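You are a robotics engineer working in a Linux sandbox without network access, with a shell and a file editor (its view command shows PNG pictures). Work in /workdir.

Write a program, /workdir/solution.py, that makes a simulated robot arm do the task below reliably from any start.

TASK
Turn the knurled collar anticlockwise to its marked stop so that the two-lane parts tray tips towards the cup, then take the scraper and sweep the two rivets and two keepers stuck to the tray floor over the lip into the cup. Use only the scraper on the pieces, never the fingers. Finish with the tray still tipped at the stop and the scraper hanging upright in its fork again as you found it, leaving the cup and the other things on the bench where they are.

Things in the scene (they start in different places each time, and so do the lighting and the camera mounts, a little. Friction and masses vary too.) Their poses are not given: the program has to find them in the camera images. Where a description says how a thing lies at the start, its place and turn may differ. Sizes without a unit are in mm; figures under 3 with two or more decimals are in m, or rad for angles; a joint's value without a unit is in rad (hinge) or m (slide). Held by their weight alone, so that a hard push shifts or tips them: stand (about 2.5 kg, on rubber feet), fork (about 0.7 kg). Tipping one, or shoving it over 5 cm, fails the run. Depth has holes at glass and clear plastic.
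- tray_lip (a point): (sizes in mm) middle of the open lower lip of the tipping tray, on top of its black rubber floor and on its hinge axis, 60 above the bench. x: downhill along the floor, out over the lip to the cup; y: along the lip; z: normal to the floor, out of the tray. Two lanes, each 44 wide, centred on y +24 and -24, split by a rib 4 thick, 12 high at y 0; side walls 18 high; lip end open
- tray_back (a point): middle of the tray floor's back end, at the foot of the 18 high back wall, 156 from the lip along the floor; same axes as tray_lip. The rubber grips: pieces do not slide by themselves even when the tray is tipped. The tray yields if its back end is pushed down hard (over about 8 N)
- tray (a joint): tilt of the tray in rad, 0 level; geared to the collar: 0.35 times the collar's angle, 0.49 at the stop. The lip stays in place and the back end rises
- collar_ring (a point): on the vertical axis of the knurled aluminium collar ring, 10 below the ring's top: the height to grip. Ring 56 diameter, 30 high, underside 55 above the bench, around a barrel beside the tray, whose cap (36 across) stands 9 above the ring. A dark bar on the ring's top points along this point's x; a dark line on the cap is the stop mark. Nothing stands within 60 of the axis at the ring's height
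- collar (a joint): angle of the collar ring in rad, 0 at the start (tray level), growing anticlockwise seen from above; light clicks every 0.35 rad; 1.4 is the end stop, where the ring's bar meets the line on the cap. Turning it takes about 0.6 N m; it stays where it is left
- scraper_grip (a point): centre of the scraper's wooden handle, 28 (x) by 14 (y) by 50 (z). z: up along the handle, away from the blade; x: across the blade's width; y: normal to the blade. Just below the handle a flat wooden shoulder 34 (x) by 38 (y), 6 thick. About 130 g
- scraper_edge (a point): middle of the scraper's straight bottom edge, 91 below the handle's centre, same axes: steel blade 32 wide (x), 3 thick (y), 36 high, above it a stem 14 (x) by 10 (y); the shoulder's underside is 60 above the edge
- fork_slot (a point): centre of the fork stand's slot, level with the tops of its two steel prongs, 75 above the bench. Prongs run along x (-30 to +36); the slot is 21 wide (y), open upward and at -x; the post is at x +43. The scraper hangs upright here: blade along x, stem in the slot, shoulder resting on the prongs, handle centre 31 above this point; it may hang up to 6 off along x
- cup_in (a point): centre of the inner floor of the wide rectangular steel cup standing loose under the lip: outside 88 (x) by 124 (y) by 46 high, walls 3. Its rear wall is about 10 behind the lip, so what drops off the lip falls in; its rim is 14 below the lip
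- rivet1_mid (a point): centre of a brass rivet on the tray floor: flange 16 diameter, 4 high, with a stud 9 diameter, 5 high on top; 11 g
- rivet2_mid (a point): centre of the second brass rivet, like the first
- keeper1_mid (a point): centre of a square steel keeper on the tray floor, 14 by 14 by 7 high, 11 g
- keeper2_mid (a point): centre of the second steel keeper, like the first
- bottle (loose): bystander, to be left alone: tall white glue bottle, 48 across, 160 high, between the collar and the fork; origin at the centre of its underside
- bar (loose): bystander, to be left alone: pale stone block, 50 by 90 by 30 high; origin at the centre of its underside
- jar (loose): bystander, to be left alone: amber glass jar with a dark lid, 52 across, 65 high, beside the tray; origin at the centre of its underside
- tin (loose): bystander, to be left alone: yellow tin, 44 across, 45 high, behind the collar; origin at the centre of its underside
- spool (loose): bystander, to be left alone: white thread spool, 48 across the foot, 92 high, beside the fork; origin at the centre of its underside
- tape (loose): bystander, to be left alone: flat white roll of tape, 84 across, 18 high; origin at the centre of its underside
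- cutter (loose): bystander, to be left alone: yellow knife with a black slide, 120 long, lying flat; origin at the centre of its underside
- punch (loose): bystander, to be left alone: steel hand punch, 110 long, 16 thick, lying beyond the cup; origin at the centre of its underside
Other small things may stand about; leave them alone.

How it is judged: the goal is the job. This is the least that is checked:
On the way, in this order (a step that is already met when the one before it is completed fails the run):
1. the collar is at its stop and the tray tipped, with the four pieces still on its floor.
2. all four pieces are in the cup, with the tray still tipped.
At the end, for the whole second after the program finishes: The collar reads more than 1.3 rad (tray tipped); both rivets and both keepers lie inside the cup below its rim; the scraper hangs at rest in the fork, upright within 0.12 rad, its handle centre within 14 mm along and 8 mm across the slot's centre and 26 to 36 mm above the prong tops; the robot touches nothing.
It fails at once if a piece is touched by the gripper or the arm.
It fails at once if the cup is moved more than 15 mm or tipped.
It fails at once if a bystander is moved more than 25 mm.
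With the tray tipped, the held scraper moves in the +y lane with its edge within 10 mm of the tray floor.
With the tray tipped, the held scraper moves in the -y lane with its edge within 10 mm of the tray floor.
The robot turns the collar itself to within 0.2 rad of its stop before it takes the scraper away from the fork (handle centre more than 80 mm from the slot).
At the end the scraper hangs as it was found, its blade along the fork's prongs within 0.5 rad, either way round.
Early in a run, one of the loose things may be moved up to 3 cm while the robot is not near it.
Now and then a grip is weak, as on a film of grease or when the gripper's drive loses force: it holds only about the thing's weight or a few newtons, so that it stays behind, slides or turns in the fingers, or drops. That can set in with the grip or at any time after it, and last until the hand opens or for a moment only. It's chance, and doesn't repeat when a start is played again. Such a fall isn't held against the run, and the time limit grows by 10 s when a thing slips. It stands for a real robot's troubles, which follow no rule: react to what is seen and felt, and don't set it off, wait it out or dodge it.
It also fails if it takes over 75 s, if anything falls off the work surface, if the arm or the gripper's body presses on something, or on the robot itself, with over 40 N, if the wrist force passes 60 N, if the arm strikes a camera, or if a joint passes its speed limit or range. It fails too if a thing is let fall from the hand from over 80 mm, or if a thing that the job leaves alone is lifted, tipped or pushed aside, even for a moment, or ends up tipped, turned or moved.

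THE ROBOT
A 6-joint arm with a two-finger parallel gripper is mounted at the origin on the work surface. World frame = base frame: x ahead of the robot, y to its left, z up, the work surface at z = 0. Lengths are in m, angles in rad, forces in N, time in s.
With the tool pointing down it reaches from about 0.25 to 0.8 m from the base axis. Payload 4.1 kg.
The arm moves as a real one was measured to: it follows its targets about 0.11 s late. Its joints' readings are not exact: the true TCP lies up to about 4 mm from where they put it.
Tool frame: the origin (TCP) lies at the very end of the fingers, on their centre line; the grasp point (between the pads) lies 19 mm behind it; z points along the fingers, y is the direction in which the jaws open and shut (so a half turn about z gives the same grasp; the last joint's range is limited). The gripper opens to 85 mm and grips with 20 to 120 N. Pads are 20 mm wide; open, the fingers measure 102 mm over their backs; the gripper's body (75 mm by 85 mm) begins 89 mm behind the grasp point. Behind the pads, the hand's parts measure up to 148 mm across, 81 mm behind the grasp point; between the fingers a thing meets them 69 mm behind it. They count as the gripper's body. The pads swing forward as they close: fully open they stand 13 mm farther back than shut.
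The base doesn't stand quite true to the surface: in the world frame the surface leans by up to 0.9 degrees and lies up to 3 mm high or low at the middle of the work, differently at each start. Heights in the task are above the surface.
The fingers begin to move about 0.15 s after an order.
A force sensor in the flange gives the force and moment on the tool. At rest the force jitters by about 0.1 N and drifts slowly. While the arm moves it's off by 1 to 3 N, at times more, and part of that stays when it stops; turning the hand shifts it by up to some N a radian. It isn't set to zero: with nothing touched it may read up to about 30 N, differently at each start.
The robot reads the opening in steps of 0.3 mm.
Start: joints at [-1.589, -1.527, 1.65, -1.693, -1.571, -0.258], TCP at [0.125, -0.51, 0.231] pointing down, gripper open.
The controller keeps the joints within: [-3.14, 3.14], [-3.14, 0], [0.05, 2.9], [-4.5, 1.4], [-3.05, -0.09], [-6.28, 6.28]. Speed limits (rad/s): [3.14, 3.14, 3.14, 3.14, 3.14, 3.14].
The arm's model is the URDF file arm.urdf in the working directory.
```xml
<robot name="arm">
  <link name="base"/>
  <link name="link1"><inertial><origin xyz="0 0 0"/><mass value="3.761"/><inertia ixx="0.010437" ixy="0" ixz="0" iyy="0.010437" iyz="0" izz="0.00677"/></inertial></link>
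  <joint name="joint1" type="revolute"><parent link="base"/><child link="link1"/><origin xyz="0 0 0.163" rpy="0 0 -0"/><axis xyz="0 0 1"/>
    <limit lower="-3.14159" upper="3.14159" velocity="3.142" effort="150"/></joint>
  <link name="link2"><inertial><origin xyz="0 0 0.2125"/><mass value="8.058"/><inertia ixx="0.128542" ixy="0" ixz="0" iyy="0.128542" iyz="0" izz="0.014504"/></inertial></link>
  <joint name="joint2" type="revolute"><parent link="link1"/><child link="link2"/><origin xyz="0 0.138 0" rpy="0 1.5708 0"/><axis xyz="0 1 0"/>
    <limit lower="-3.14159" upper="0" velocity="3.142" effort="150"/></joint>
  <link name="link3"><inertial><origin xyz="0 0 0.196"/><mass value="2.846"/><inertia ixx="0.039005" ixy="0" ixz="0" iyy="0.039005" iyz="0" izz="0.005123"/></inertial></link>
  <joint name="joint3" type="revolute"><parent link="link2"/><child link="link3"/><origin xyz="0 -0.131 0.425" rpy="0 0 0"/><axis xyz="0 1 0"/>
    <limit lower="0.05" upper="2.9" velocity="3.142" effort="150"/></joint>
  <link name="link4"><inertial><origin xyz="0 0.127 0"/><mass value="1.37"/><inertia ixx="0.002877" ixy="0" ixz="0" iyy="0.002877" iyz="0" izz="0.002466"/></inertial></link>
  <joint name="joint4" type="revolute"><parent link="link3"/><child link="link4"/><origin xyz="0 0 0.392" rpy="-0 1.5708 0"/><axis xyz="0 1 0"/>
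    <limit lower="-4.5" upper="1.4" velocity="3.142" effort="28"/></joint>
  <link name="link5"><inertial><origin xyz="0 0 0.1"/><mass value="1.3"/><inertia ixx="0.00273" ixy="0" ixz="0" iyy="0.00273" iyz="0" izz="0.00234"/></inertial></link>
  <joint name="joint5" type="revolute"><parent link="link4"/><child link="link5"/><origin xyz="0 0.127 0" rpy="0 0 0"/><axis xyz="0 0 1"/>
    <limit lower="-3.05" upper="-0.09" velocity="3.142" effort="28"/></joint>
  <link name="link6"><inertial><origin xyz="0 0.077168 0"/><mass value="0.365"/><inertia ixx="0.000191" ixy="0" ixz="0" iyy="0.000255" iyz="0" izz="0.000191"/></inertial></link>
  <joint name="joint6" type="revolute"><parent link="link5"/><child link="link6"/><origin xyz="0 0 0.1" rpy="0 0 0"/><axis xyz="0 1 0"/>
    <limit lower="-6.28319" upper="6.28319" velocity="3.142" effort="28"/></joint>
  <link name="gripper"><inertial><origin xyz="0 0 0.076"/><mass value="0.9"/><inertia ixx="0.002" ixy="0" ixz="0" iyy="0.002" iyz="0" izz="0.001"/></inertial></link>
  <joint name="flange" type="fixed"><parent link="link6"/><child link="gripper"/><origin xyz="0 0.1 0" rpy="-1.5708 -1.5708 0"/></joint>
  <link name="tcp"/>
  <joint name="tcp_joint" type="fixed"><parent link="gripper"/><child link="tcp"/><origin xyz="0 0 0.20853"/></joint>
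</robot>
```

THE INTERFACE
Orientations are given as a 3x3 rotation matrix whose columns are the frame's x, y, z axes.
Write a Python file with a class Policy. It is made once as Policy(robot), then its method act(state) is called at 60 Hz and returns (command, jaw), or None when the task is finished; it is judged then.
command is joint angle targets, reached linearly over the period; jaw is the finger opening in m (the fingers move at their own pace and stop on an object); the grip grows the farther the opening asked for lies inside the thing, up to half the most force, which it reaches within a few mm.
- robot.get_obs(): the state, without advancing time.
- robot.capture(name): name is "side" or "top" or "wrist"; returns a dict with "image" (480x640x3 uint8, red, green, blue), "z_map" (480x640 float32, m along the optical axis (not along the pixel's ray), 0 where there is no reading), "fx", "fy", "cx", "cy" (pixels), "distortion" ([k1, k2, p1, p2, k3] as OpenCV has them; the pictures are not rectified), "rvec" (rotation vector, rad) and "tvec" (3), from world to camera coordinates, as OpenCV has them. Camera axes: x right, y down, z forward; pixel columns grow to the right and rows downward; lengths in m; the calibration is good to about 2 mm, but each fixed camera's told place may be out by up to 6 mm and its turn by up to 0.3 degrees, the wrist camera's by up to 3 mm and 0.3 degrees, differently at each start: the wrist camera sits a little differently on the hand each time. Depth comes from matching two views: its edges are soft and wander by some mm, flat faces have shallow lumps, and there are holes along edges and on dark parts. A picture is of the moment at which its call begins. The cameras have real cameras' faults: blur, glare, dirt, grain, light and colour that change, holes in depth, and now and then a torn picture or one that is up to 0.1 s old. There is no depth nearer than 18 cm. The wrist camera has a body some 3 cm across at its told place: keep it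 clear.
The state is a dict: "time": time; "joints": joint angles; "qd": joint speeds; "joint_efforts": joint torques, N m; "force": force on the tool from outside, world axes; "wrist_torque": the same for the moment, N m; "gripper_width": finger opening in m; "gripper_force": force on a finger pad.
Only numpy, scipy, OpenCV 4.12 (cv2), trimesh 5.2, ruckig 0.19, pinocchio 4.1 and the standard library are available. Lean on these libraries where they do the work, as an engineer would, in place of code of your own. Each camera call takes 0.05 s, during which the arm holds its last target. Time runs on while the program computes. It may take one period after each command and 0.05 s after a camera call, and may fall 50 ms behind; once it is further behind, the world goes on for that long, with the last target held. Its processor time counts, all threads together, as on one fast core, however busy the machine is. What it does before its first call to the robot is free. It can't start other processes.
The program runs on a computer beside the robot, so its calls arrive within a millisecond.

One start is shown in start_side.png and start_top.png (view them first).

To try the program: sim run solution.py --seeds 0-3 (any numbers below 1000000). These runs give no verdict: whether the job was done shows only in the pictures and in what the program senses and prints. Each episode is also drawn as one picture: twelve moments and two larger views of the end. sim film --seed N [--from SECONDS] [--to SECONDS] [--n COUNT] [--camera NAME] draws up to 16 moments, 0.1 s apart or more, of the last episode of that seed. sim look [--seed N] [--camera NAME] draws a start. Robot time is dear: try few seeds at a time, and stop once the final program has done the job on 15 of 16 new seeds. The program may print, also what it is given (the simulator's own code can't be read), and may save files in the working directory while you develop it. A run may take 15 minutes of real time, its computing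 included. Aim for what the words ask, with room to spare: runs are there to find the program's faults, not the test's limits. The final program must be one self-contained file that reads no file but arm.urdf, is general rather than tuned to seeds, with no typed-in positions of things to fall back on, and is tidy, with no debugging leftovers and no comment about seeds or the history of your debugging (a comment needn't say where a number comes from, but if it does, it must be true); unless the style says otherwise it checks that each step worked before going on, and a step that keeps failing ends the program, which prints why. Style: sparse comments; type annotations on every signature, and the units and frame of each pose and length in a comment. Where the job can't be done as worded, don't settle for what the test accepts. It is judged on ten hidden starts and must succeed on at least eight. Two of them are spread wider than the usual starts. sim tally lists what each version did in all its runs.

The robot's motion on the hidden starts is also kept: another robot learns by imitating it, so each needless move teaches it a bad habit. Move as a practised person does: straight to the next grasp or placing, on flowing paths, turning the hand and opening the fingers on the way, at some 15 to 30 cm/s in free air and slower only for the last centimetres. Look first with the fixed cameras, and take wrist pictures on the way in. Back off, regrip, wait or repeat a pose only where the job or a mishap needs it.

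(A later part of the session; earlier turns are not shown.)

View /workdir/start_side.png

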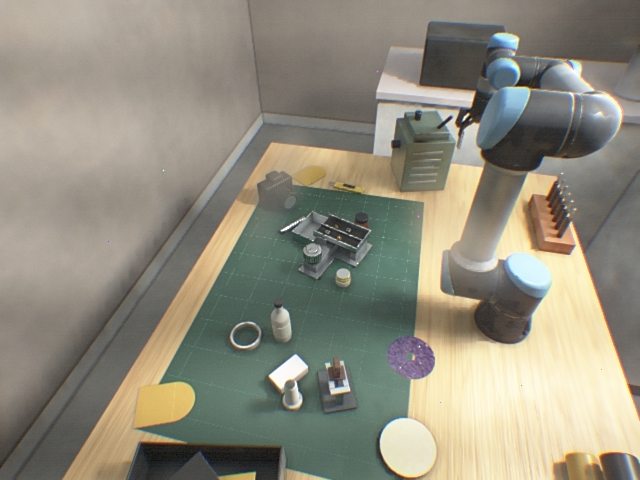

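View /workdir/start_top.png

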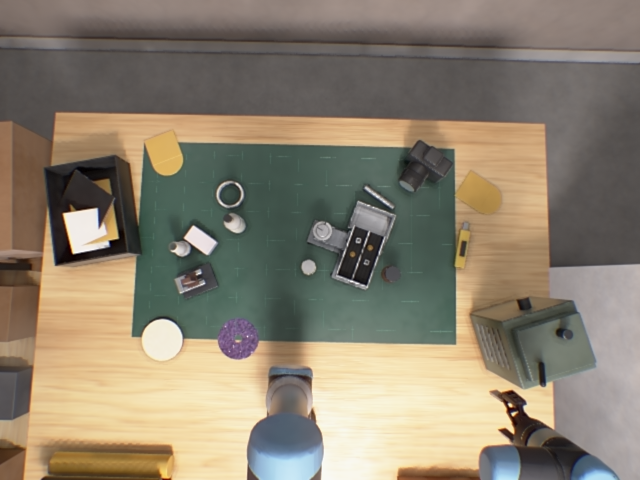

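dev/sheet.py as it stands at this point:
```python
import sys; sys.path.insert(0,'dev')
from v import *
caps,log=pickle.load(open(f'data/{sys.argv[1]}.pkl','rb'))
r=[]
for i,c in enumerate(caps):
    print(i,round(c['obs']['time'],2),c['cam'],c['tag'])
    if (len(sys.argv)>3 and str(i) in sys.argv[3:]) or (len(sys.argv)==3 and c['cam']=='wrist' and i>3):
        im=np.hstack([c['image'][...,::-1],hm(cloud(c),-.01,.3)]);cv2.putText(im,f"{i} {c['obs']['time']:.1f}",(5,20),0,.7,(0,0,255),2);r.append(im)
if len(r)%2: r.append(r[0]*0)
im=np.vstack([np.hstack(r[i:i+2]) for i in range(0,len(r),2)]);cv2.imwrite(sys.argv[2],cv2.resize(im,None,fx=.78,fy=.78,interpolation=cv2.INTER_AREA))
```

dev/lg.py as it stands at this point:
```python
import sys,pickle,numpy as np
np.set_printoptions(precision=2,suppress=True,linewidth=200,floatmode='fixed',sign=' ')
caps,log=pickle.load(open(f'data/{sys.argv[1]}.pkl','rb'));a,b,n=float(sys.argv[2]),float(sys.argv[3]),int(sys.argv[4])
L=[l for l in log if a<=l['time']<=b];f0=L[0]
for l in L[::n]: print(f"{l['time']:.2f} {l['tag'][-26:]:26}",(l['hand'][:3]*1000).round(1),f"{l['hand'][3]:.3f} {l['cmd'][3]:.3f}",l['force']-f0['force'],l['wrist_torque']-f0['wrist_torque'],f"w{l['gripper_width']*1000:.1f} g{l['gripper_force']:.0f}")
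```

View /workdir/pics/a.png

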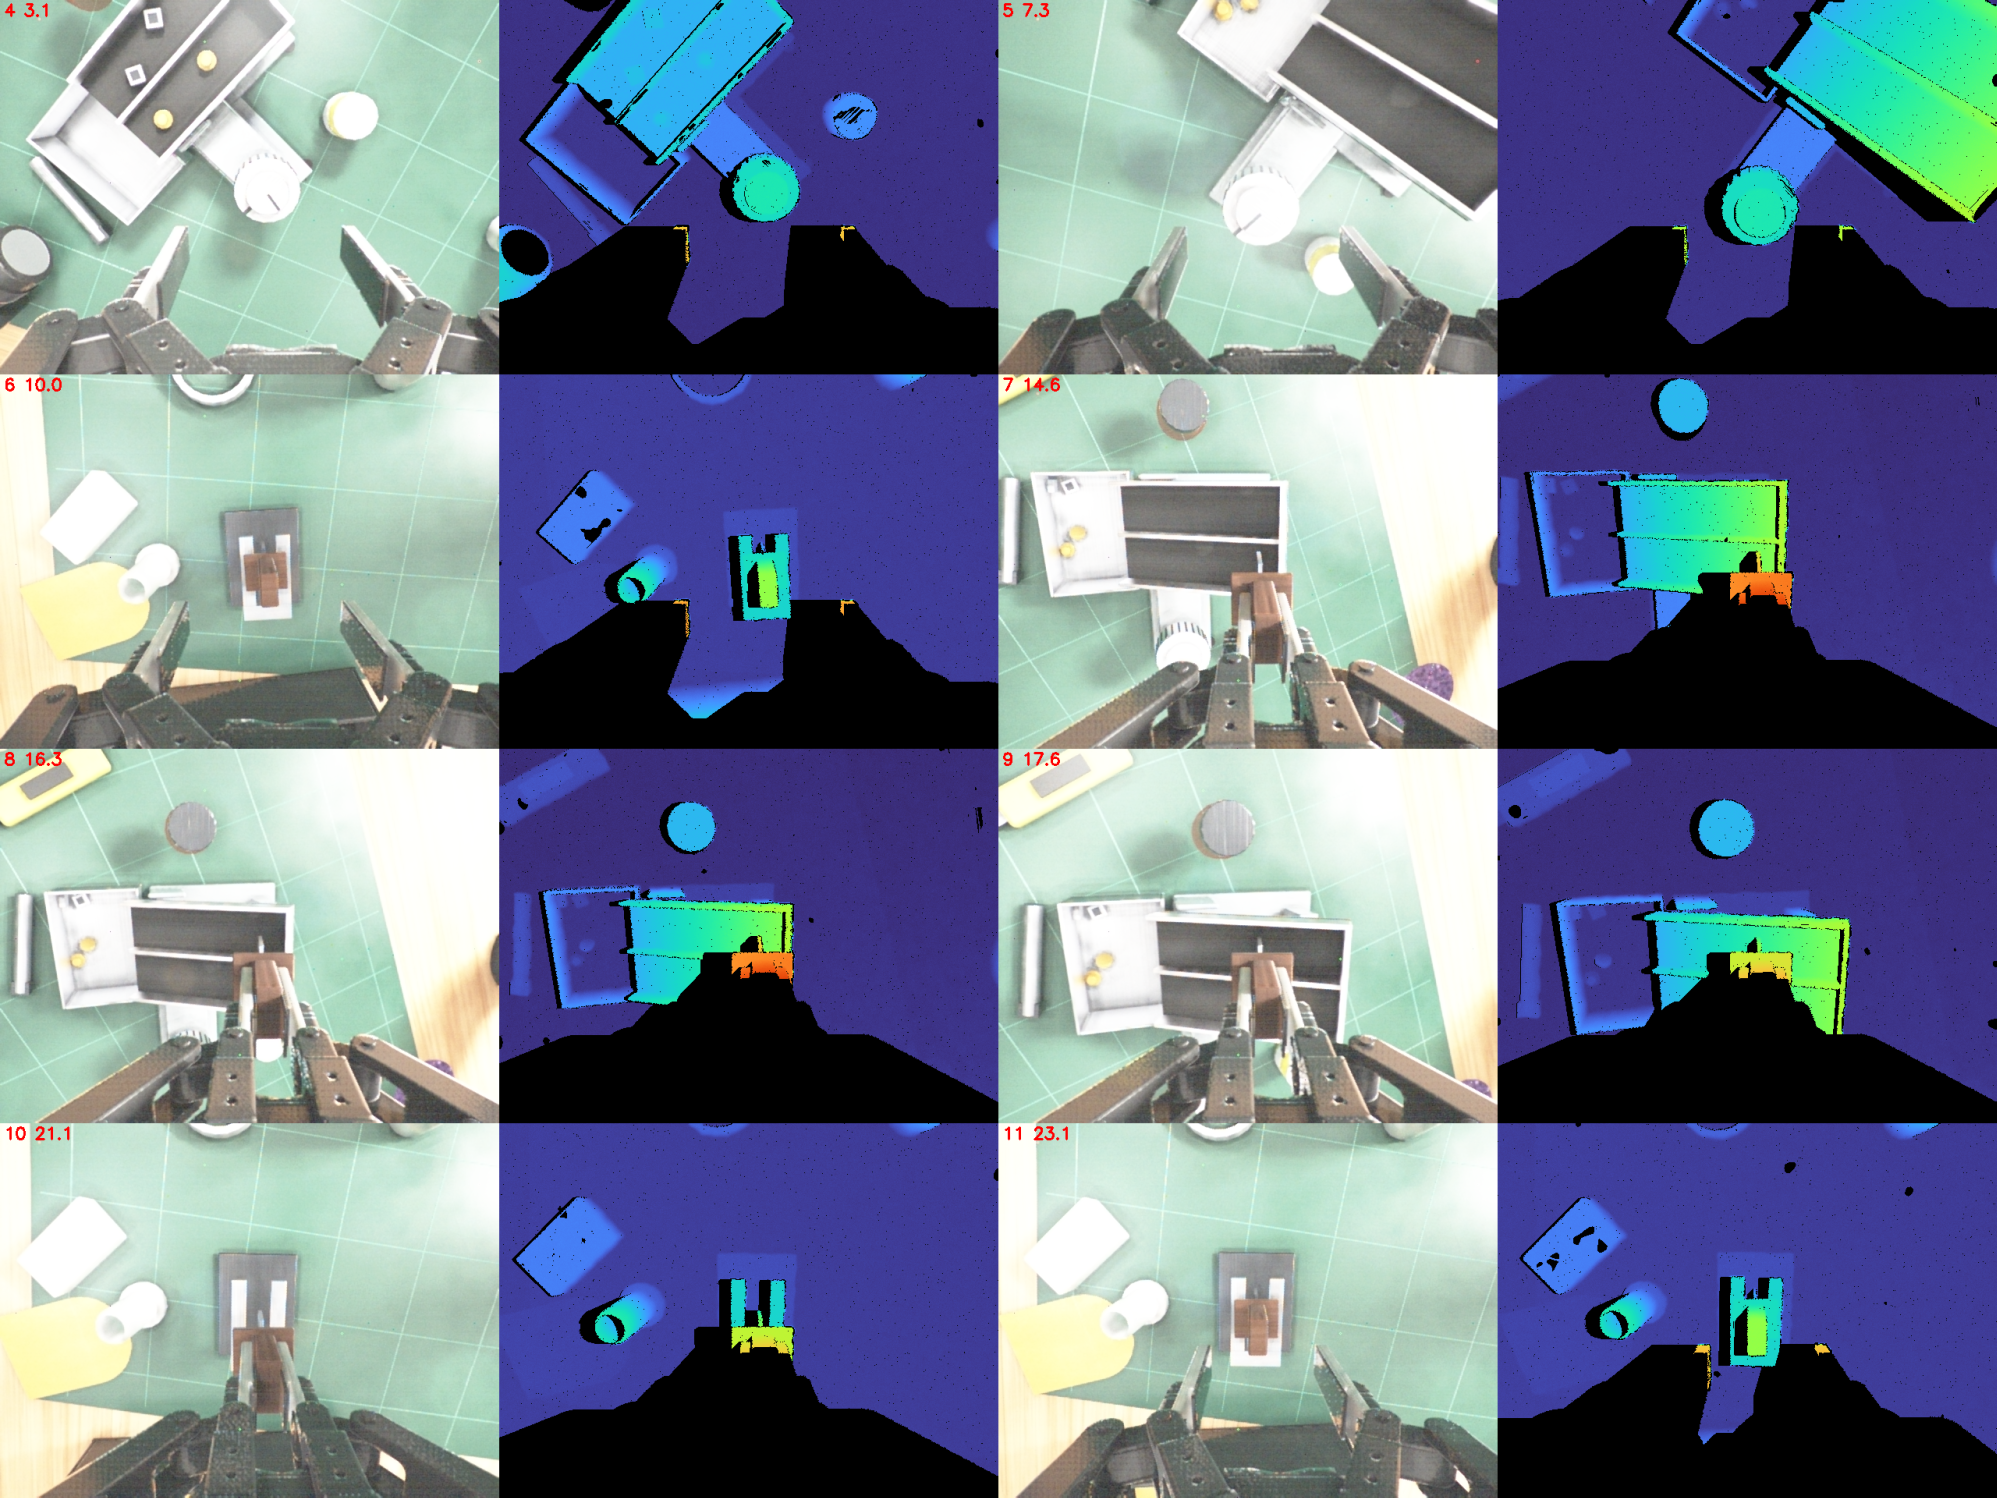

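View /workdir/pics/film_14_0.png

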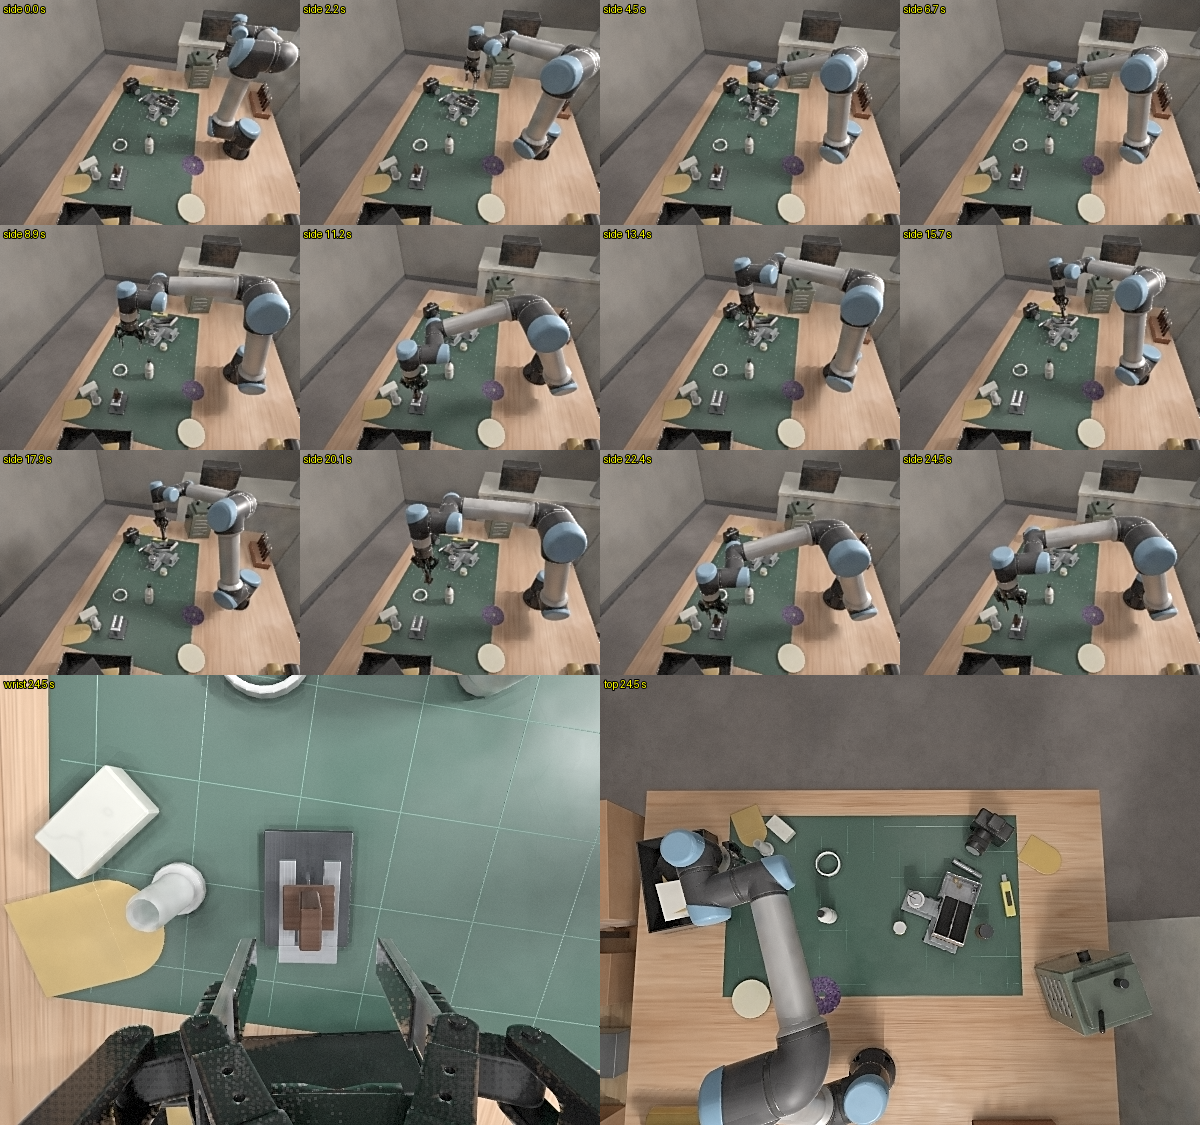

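```bash
cd /workdir; sim film --seed 0 --from 4.3 --to 7.3 --n 16 --camera wrist; python dev/sheet.py r19230 pics/a.png 4 5 7 8 9 10 >/dev/null; python dev/sheet.py r15038 pics/b.png 4 5 7 8 9 10 >/dev/null;  python dev/lg.py r61447 14.1 14.4 1; python dev/lg.py r19230 4.5 7.5 4
```

View /workdir/pics/a.png

View /workdir/pics/b.png

```text
picture: /workdir/pics/part_0_0.png
14.10 sweep/move                 [ 492.10 -206.30  252.20] -1.896 -1.913 [ 0.00  0.00  0.00] [ 0.00  0.00  0.00] w11.9 g59
14.12 sweep/move                 [ 491.30 -209.50  252.00] -1.899 -1.914 [ 0.81 -0.81 -0.61] [-0.01 -0.00  0.01] w11.9 g59
14.13 sweep/move                 [ 490.50 -212.40  251.60] -1.902 -1.915 [ 0.29 -0.63 -1.18] [-0.04  0.00  0.01] w11.9 g59
14.15 sweep/move                 [ 489.60 -215.20  251.10] -1.904 -1.916 [ 0.35  0.30 -0.98] [-0.03 -0.01  0.00] w11.9 g59
14.17 sweep/move                 [ 488.70 -217.60  250.50] -1.906 -1.917 [ 0.58 -0.37  0.04] [-0.06 -0.02  0.01] w11.9 g59
14.18 sweep/move                 [ 487.80 -219.70  249.60] -1.908 -1.918 [ 0.44 -0.63 -0.32] [-0.05 -0.03  0.01] w13.3 g29
14.20 sweep/move                 [ 486.80 -221.60  248.60] -1.910 -1.918 [ 0.64 -0.68 -0.84] [-0.04 -0.01  0.01] w13.3 g20
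14.22 sweep/move                 [ 485.80 -223.20  247.40] -1.912 -1.918 [ 1.05 -1.19 -0.73] [-0.06 -0.03  0.01] w13.6 g10
14.23 sweep/move                 [ 484.80 -224.50  246.00] -1.913 -1.918 [ 0.32 -0.98 -0.76] [-0.05 -0.02  0.01] w13.6 g9
14.25 sweep/move                 [ 483.80 -225.60  244.50] -1.914 -1.918 [ 0.98 -1.15 -0.95] [-0.03 -0.04  0.01] w13.6 g9
14.27 sweep/move                 [ 482.70 -226.40  242.90] -1.915 -1.918 [ 0.25 -1.78 -1.27] [-0.03 -0.01  0.00] w13.6 g9
14.28 sweep/move                 [ 481.70 -226.90  241.30] -1.916 -1.918 [ 0.61 -0.91 -1.26] [-0.02 -0.02  0.00] w13.6 g8
14.30 sweep/move                 [ 480.70 -227.30  239.70] -1.917 -1.918 [ 0.66  0.03 -1.61] [ 0.08 -0.06 -0.03] w11.6 g66
14.32 sweep/move                 [ 479.70 -227.50  238.10] -1.917 -1.918 [-0.14 -0.27 -1.64] [ 0.03  0.01 -0.01] w11.6 g65
14.33 sweep/move                 [ 478.90 -227.50  236.70] -1.918 -1.918 [ 0.20 -0.30 -1.76] [ 0.04  0.01 -0.01] w11.6 g65
14.35 sweep/move                 [ 478.20 -227.50  235.40] -1.918 -1.918 [ 0.39 -0.11 -2.24] [ 0.08 -0.01 -0.01] w11.6 g65
14.37 sweep/wait                 [ 477.50 -227.50  234.20] -1.918 -1.918 [-0.10 -0.03 -2.18] [ 0.08  0.00 -0.03] w11.6 g65
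14.38 sweep/wait                 [ 476.90 -227.40  233.20] -1.918 -1.918 [ 0.21 -0.63 -2.22] [ 0.10  0.00 -0.02] w11.6 g65
14.40 sweep/wait                 [ 476.50 -227.30  232.40] -1.918 -1.918 [ 0.51 -0.64 -2.43] [ 0.10  0.00 -0.03] w11.6 g65
4.50 tip_tray/move              [ 603.30   40.20   66.50] -2.612 -2.612 [ 0.00  0.00  0.00] [ 0.00  0.00  0.00] w84.9 g0
4.57 tip_tray/grip/wait         [ 603.10   40.10   61.40] -2.612 -2.612 [-0.31  0.67 -0.06] [ 0.00  0.01  0.00] w84.9 g0
4.63 tip_tray/grip/wait         [ 603.20   40.10   59.40] -2.612 -2.612 [ 0.17  0.05  0.85] [ 0.01  0.00  0.01] w84.9 g0
4.70 tip_tray/grip/wait         [ 603.20   40.10   58.80] -2.612 -2.612 [ 0.12 -0.23  0.99] [ 0.00  0.00 -0.01] w83.5 g0
4.77 tip_tray/grip/wait         [ 603.30   40.10   58.70] -2.612 -2.612 [-0.15 -0.14  1.11] [ 0.00 -0.00 -0.00] w74.0 g0
4.83 tip_tray/grip/wait         [ 603.30   40.10   58.70] -2.612 -2.612 [ 0.01 -0.08  1.01] [ 0.00 -0.00 -0.00] w64.1 g0
4.90 tip_tray/grip/wait         [ 603.40   39.90   58.80] -2.612 -2.612 [-2.46 -1.54 20.30] [-0.37  1.02  0.00] w54.2 g26
4.97 tip_tray/turn_collar/move  [ 603.60   39.90   59.50] -2.612 -2.612 [-5.19 -0.63 12.25] [-0.24  1.50 -0.01] w52.5 g61
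5.03 tip_tray/turn_collar/move  [ 603.60   39.90   59.50] -2.612 -2.594 [-5.11 -0.55 12.12] [-0.21  1.47 -0.09] w52.5 g61
5.10 tip_tray/turn_collar/move  [ 603.60   39.90   59.50] -2.604 -2.552 [-4.97 -0.02 11.78] [-0.16  1.47 -0.49] w52.5 g61
5.17 tip_tray/turn_collar/move  [ 603.60   39.90   59.50] -2.579 -2.487 [-4.89 -0.21 11.98] [-0.13  1.50 -0.59] w52.5 g61
5.23 tip_tray/turn_collar/move  [ 603.60   39.90   59.50] -2.532 -2.409 [-4.67 -0.85 11.33] [-0.11  1.43 -0.60] w52.5 g61
5.30 tip_tray/turn_collar/move  [ 603.60   39.90   59.50] -2.466 -2.329 [-5.00 -0.39 11.98] [-0.17  1.37 -0.53] w52.5 g61
5.37 tip_tray/turn_collar/move  [ 603.60   39.90   59.50] -2.391 -2.249 [-5.71 -0.56 11.66] [-0.16  1.28 -0.45] w52.5 g61
5.43 tip_tray/turn_collar/move  [ 603.60   39.90   59.50] -2.312 -2.169 [-5.17 -0.94 10.94] [-0.13  1.20 -0.40] w52.5 g61
5.50 tip_tray/turn_collar/move  [ 603.60   39.90   59.50] -2.233 -2.089 [-4.62 -2.10 11.47] [-0.28  1.23 -0.63] w52.5 g61
5.57 tip_tray/turn_collar/move  [ 603.70   39.90   59.50] -2.153 -2.009 [-4.01 -1.26 11.70] [-0.17  1.09 -0.54] w52.5 g61
5.63 tip_tray/turn_collar/move  [ 603.70   39.90   59.50] -2.073 -1.929 [-3.76 -1.95 11.37] [-0.25  1.03 -0.49] w52.5 g61
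5.70 tip_tray/turn_collar/move  [ 603.70   39.90   59.50] -1.993 -1.849 [-3.40 -2.96 11.82] [-0.23  0.94 -0.41] w52.5 g61
5.77 tip_tray/turn_collar/move  [ 603.70   39.90   59.50] -1.913 -1.769 [-3.50 -3.43 11.19] [-0.30  0.89 -0.53] w52.5 g61
5.83 tip_tray/turn_collar/move  [ 603.70   39.80   59.50] -1.833 -1.689 [-3.70 -3.83 11.10] [-0.27  0.85 -0.60] w52.5 g61
5.90 tip_tray/turn_collar/move  [ 603.70   39.80   59.50] -1.753 -1.609 [-3.90 -3.86 10.85] [-0.28  0.77 -0.52] w52.5 g61
5.97 tip_tray/turn_collar/move  [ 603.80   39.90   59.50] -1.673 -1.529 [-2.71 -4.21  9.84] [-0.30  0.66 -0.46] w52.5 g61
6.03 tip_tray/turn_collar/move  [ 603.80   39.90   59.50] -1.593 -1.449 [-1.90 -4.20  8.87] [-0.24  0.54 -0.42] w52.5 g61
6.10 tip_tray/turn_collar/move  [ 603.80   39.80   59.50] -1.513 -1.370 [-3.02 -3.69 10.62] [-0.26  0.64 -0.70] w52.5 g61
6.17 tip_tray/turn_collar/move  [ 603.80   39.90   59.50] -1.434 -1.306 [-2.31 -4.10  9.56] [-0.22  0.46 -0.60] w52.5 g61
6.23 tip_tray/turn_collar/move  [ 603.80   39.90   59.50] -1.361 -1.265 [-1.95 -4.53 10.06] [-0.20  0.37 -0.51] w52.5 g61
6.30 tip_tray/turn_collar/move  [ 603.80   39.90   59.50] -1.305 -1.247 [-2.06 -4.91 10.08] [-0.20  0.30 -0.46] w52.5 g61
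6.37 tip_tray/turn_collar/move  [ 603.90   39.90   59.50] -1.270 -1.237 [-1.92 -4.82  9.97] [-0.18  0.24 -0.43] w52.5 g61
6.43 tip_tray/turn_collar/move  [ 603.90   39.90   59.50] -1.250 -1.227 [-1.64 -5.19  9.38] [-0.20  0.23 -0.42] w52.5 g61
6.50 tip_tray/turn_collar/move  [ 603.90   39.90   59.50] -1.237 -1.217 [-1.19 -4.64  9.42] [-0.21  0.21 -0.45] w52.5 g61
6.57 tip_tray/turn_collar/move  [ 603.90   39.90   59.50] -1.226 -1.207 [-1.02 -4.64  9.74] [-0.21  0.19 -0.47] w52.5 g61
6.63 tip_tray/turn_collar/move  [ 603.90   39.90   59.50] -1.215 -1.197 [-1.04 -5.32  9.71] [-0.22  0.19 -0.51] w52.5 g61
6.70 tip_tray/turn_collar/move  [ 603.90   39.90   59.50] -1.205 -1.187 [-0.80 -5.22  9.55] [-0.19  0.21 -0.71] w52.5 g61
6.77 tip_tray/turn_collar/move  [ 603.90   39.90   59.50] -1.196 -1.177 [-0.84 -4.71  9.61] [-0.11  0.22 -1.17] w52.5 g61
6.83 tip_tray/release/wait      [ 603.90   39.90   59.60] -1.188 -1.193 [-0.98 -4.21  7.92] [ 0.03  0.26 -1.52] w52.5 g61
6.90 tip_tray/release/wait      [ 603.90   39.80   59.70] -1.191 -1.193 [-0.33 -4.29  3.88] [-0.02  0.14 -1.04] w52.5 g62
6.97 tip_tray/release/wait      [ 603.60   39.90   59.30] -1.193 -1.193 [-1.82 -6.00 -5.15] [-0.29  0.36 -0.13] w55.9 g2
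7.03 tip_tray/move              [ 603.80   39.90   59.40] -1.193 -1.193 [-0.11 -4.70  1.09] [-0.11 -0.10 -0.08] w65.8 g0
7.10 tip_tray/move              [ 603.80   39.90   59.80] -1.193 -1.193 [-0.18 -4.88  0.54] [-0.12 -0.08 -0.09] w75.7 g0
7.17 tip_tray/move              [ 603.70   39.90   62.00] -1.193 -1.193 [ 0.00 -4.75 -0.29] [-0.11 -0.10 -0.08] w84.6 g0
7.23 tip_tray/move              [ 603.70   40.00   67.30] -1.193 -1.193 [-0.20 -4.77 -0.43] [-0.10 -0.09 -0.08] w84.9 g0
7.30 tip_tray/move              [ 603.80   40.10   75.40] -1.193 -1.193 [ 1.06 -4.77  0.49] [-0.11 -0.08 -0.08] w84.9 g0
7.37 tip_tray/move              [ 604.00   40.10   84.90] -1.193 -1.193 [ 0.27 -4.75  0.15] [-0.12 -0.10 -0.08] w84.9 g0
7.43 tip_tray/move              [ 604.20   40.20   94.80] -1.193 -1.193 [-0.09 -4.27  0.08] [-0.11 -0.10 -0.08] w84.9 g0
7.50 tip_tray/move              [ 604.30   40.30  104.80] -1.193 -1.193 [-0.58 -4.74  0.69] [-0.11 -0.09 -0.09] w84.9 g0
```

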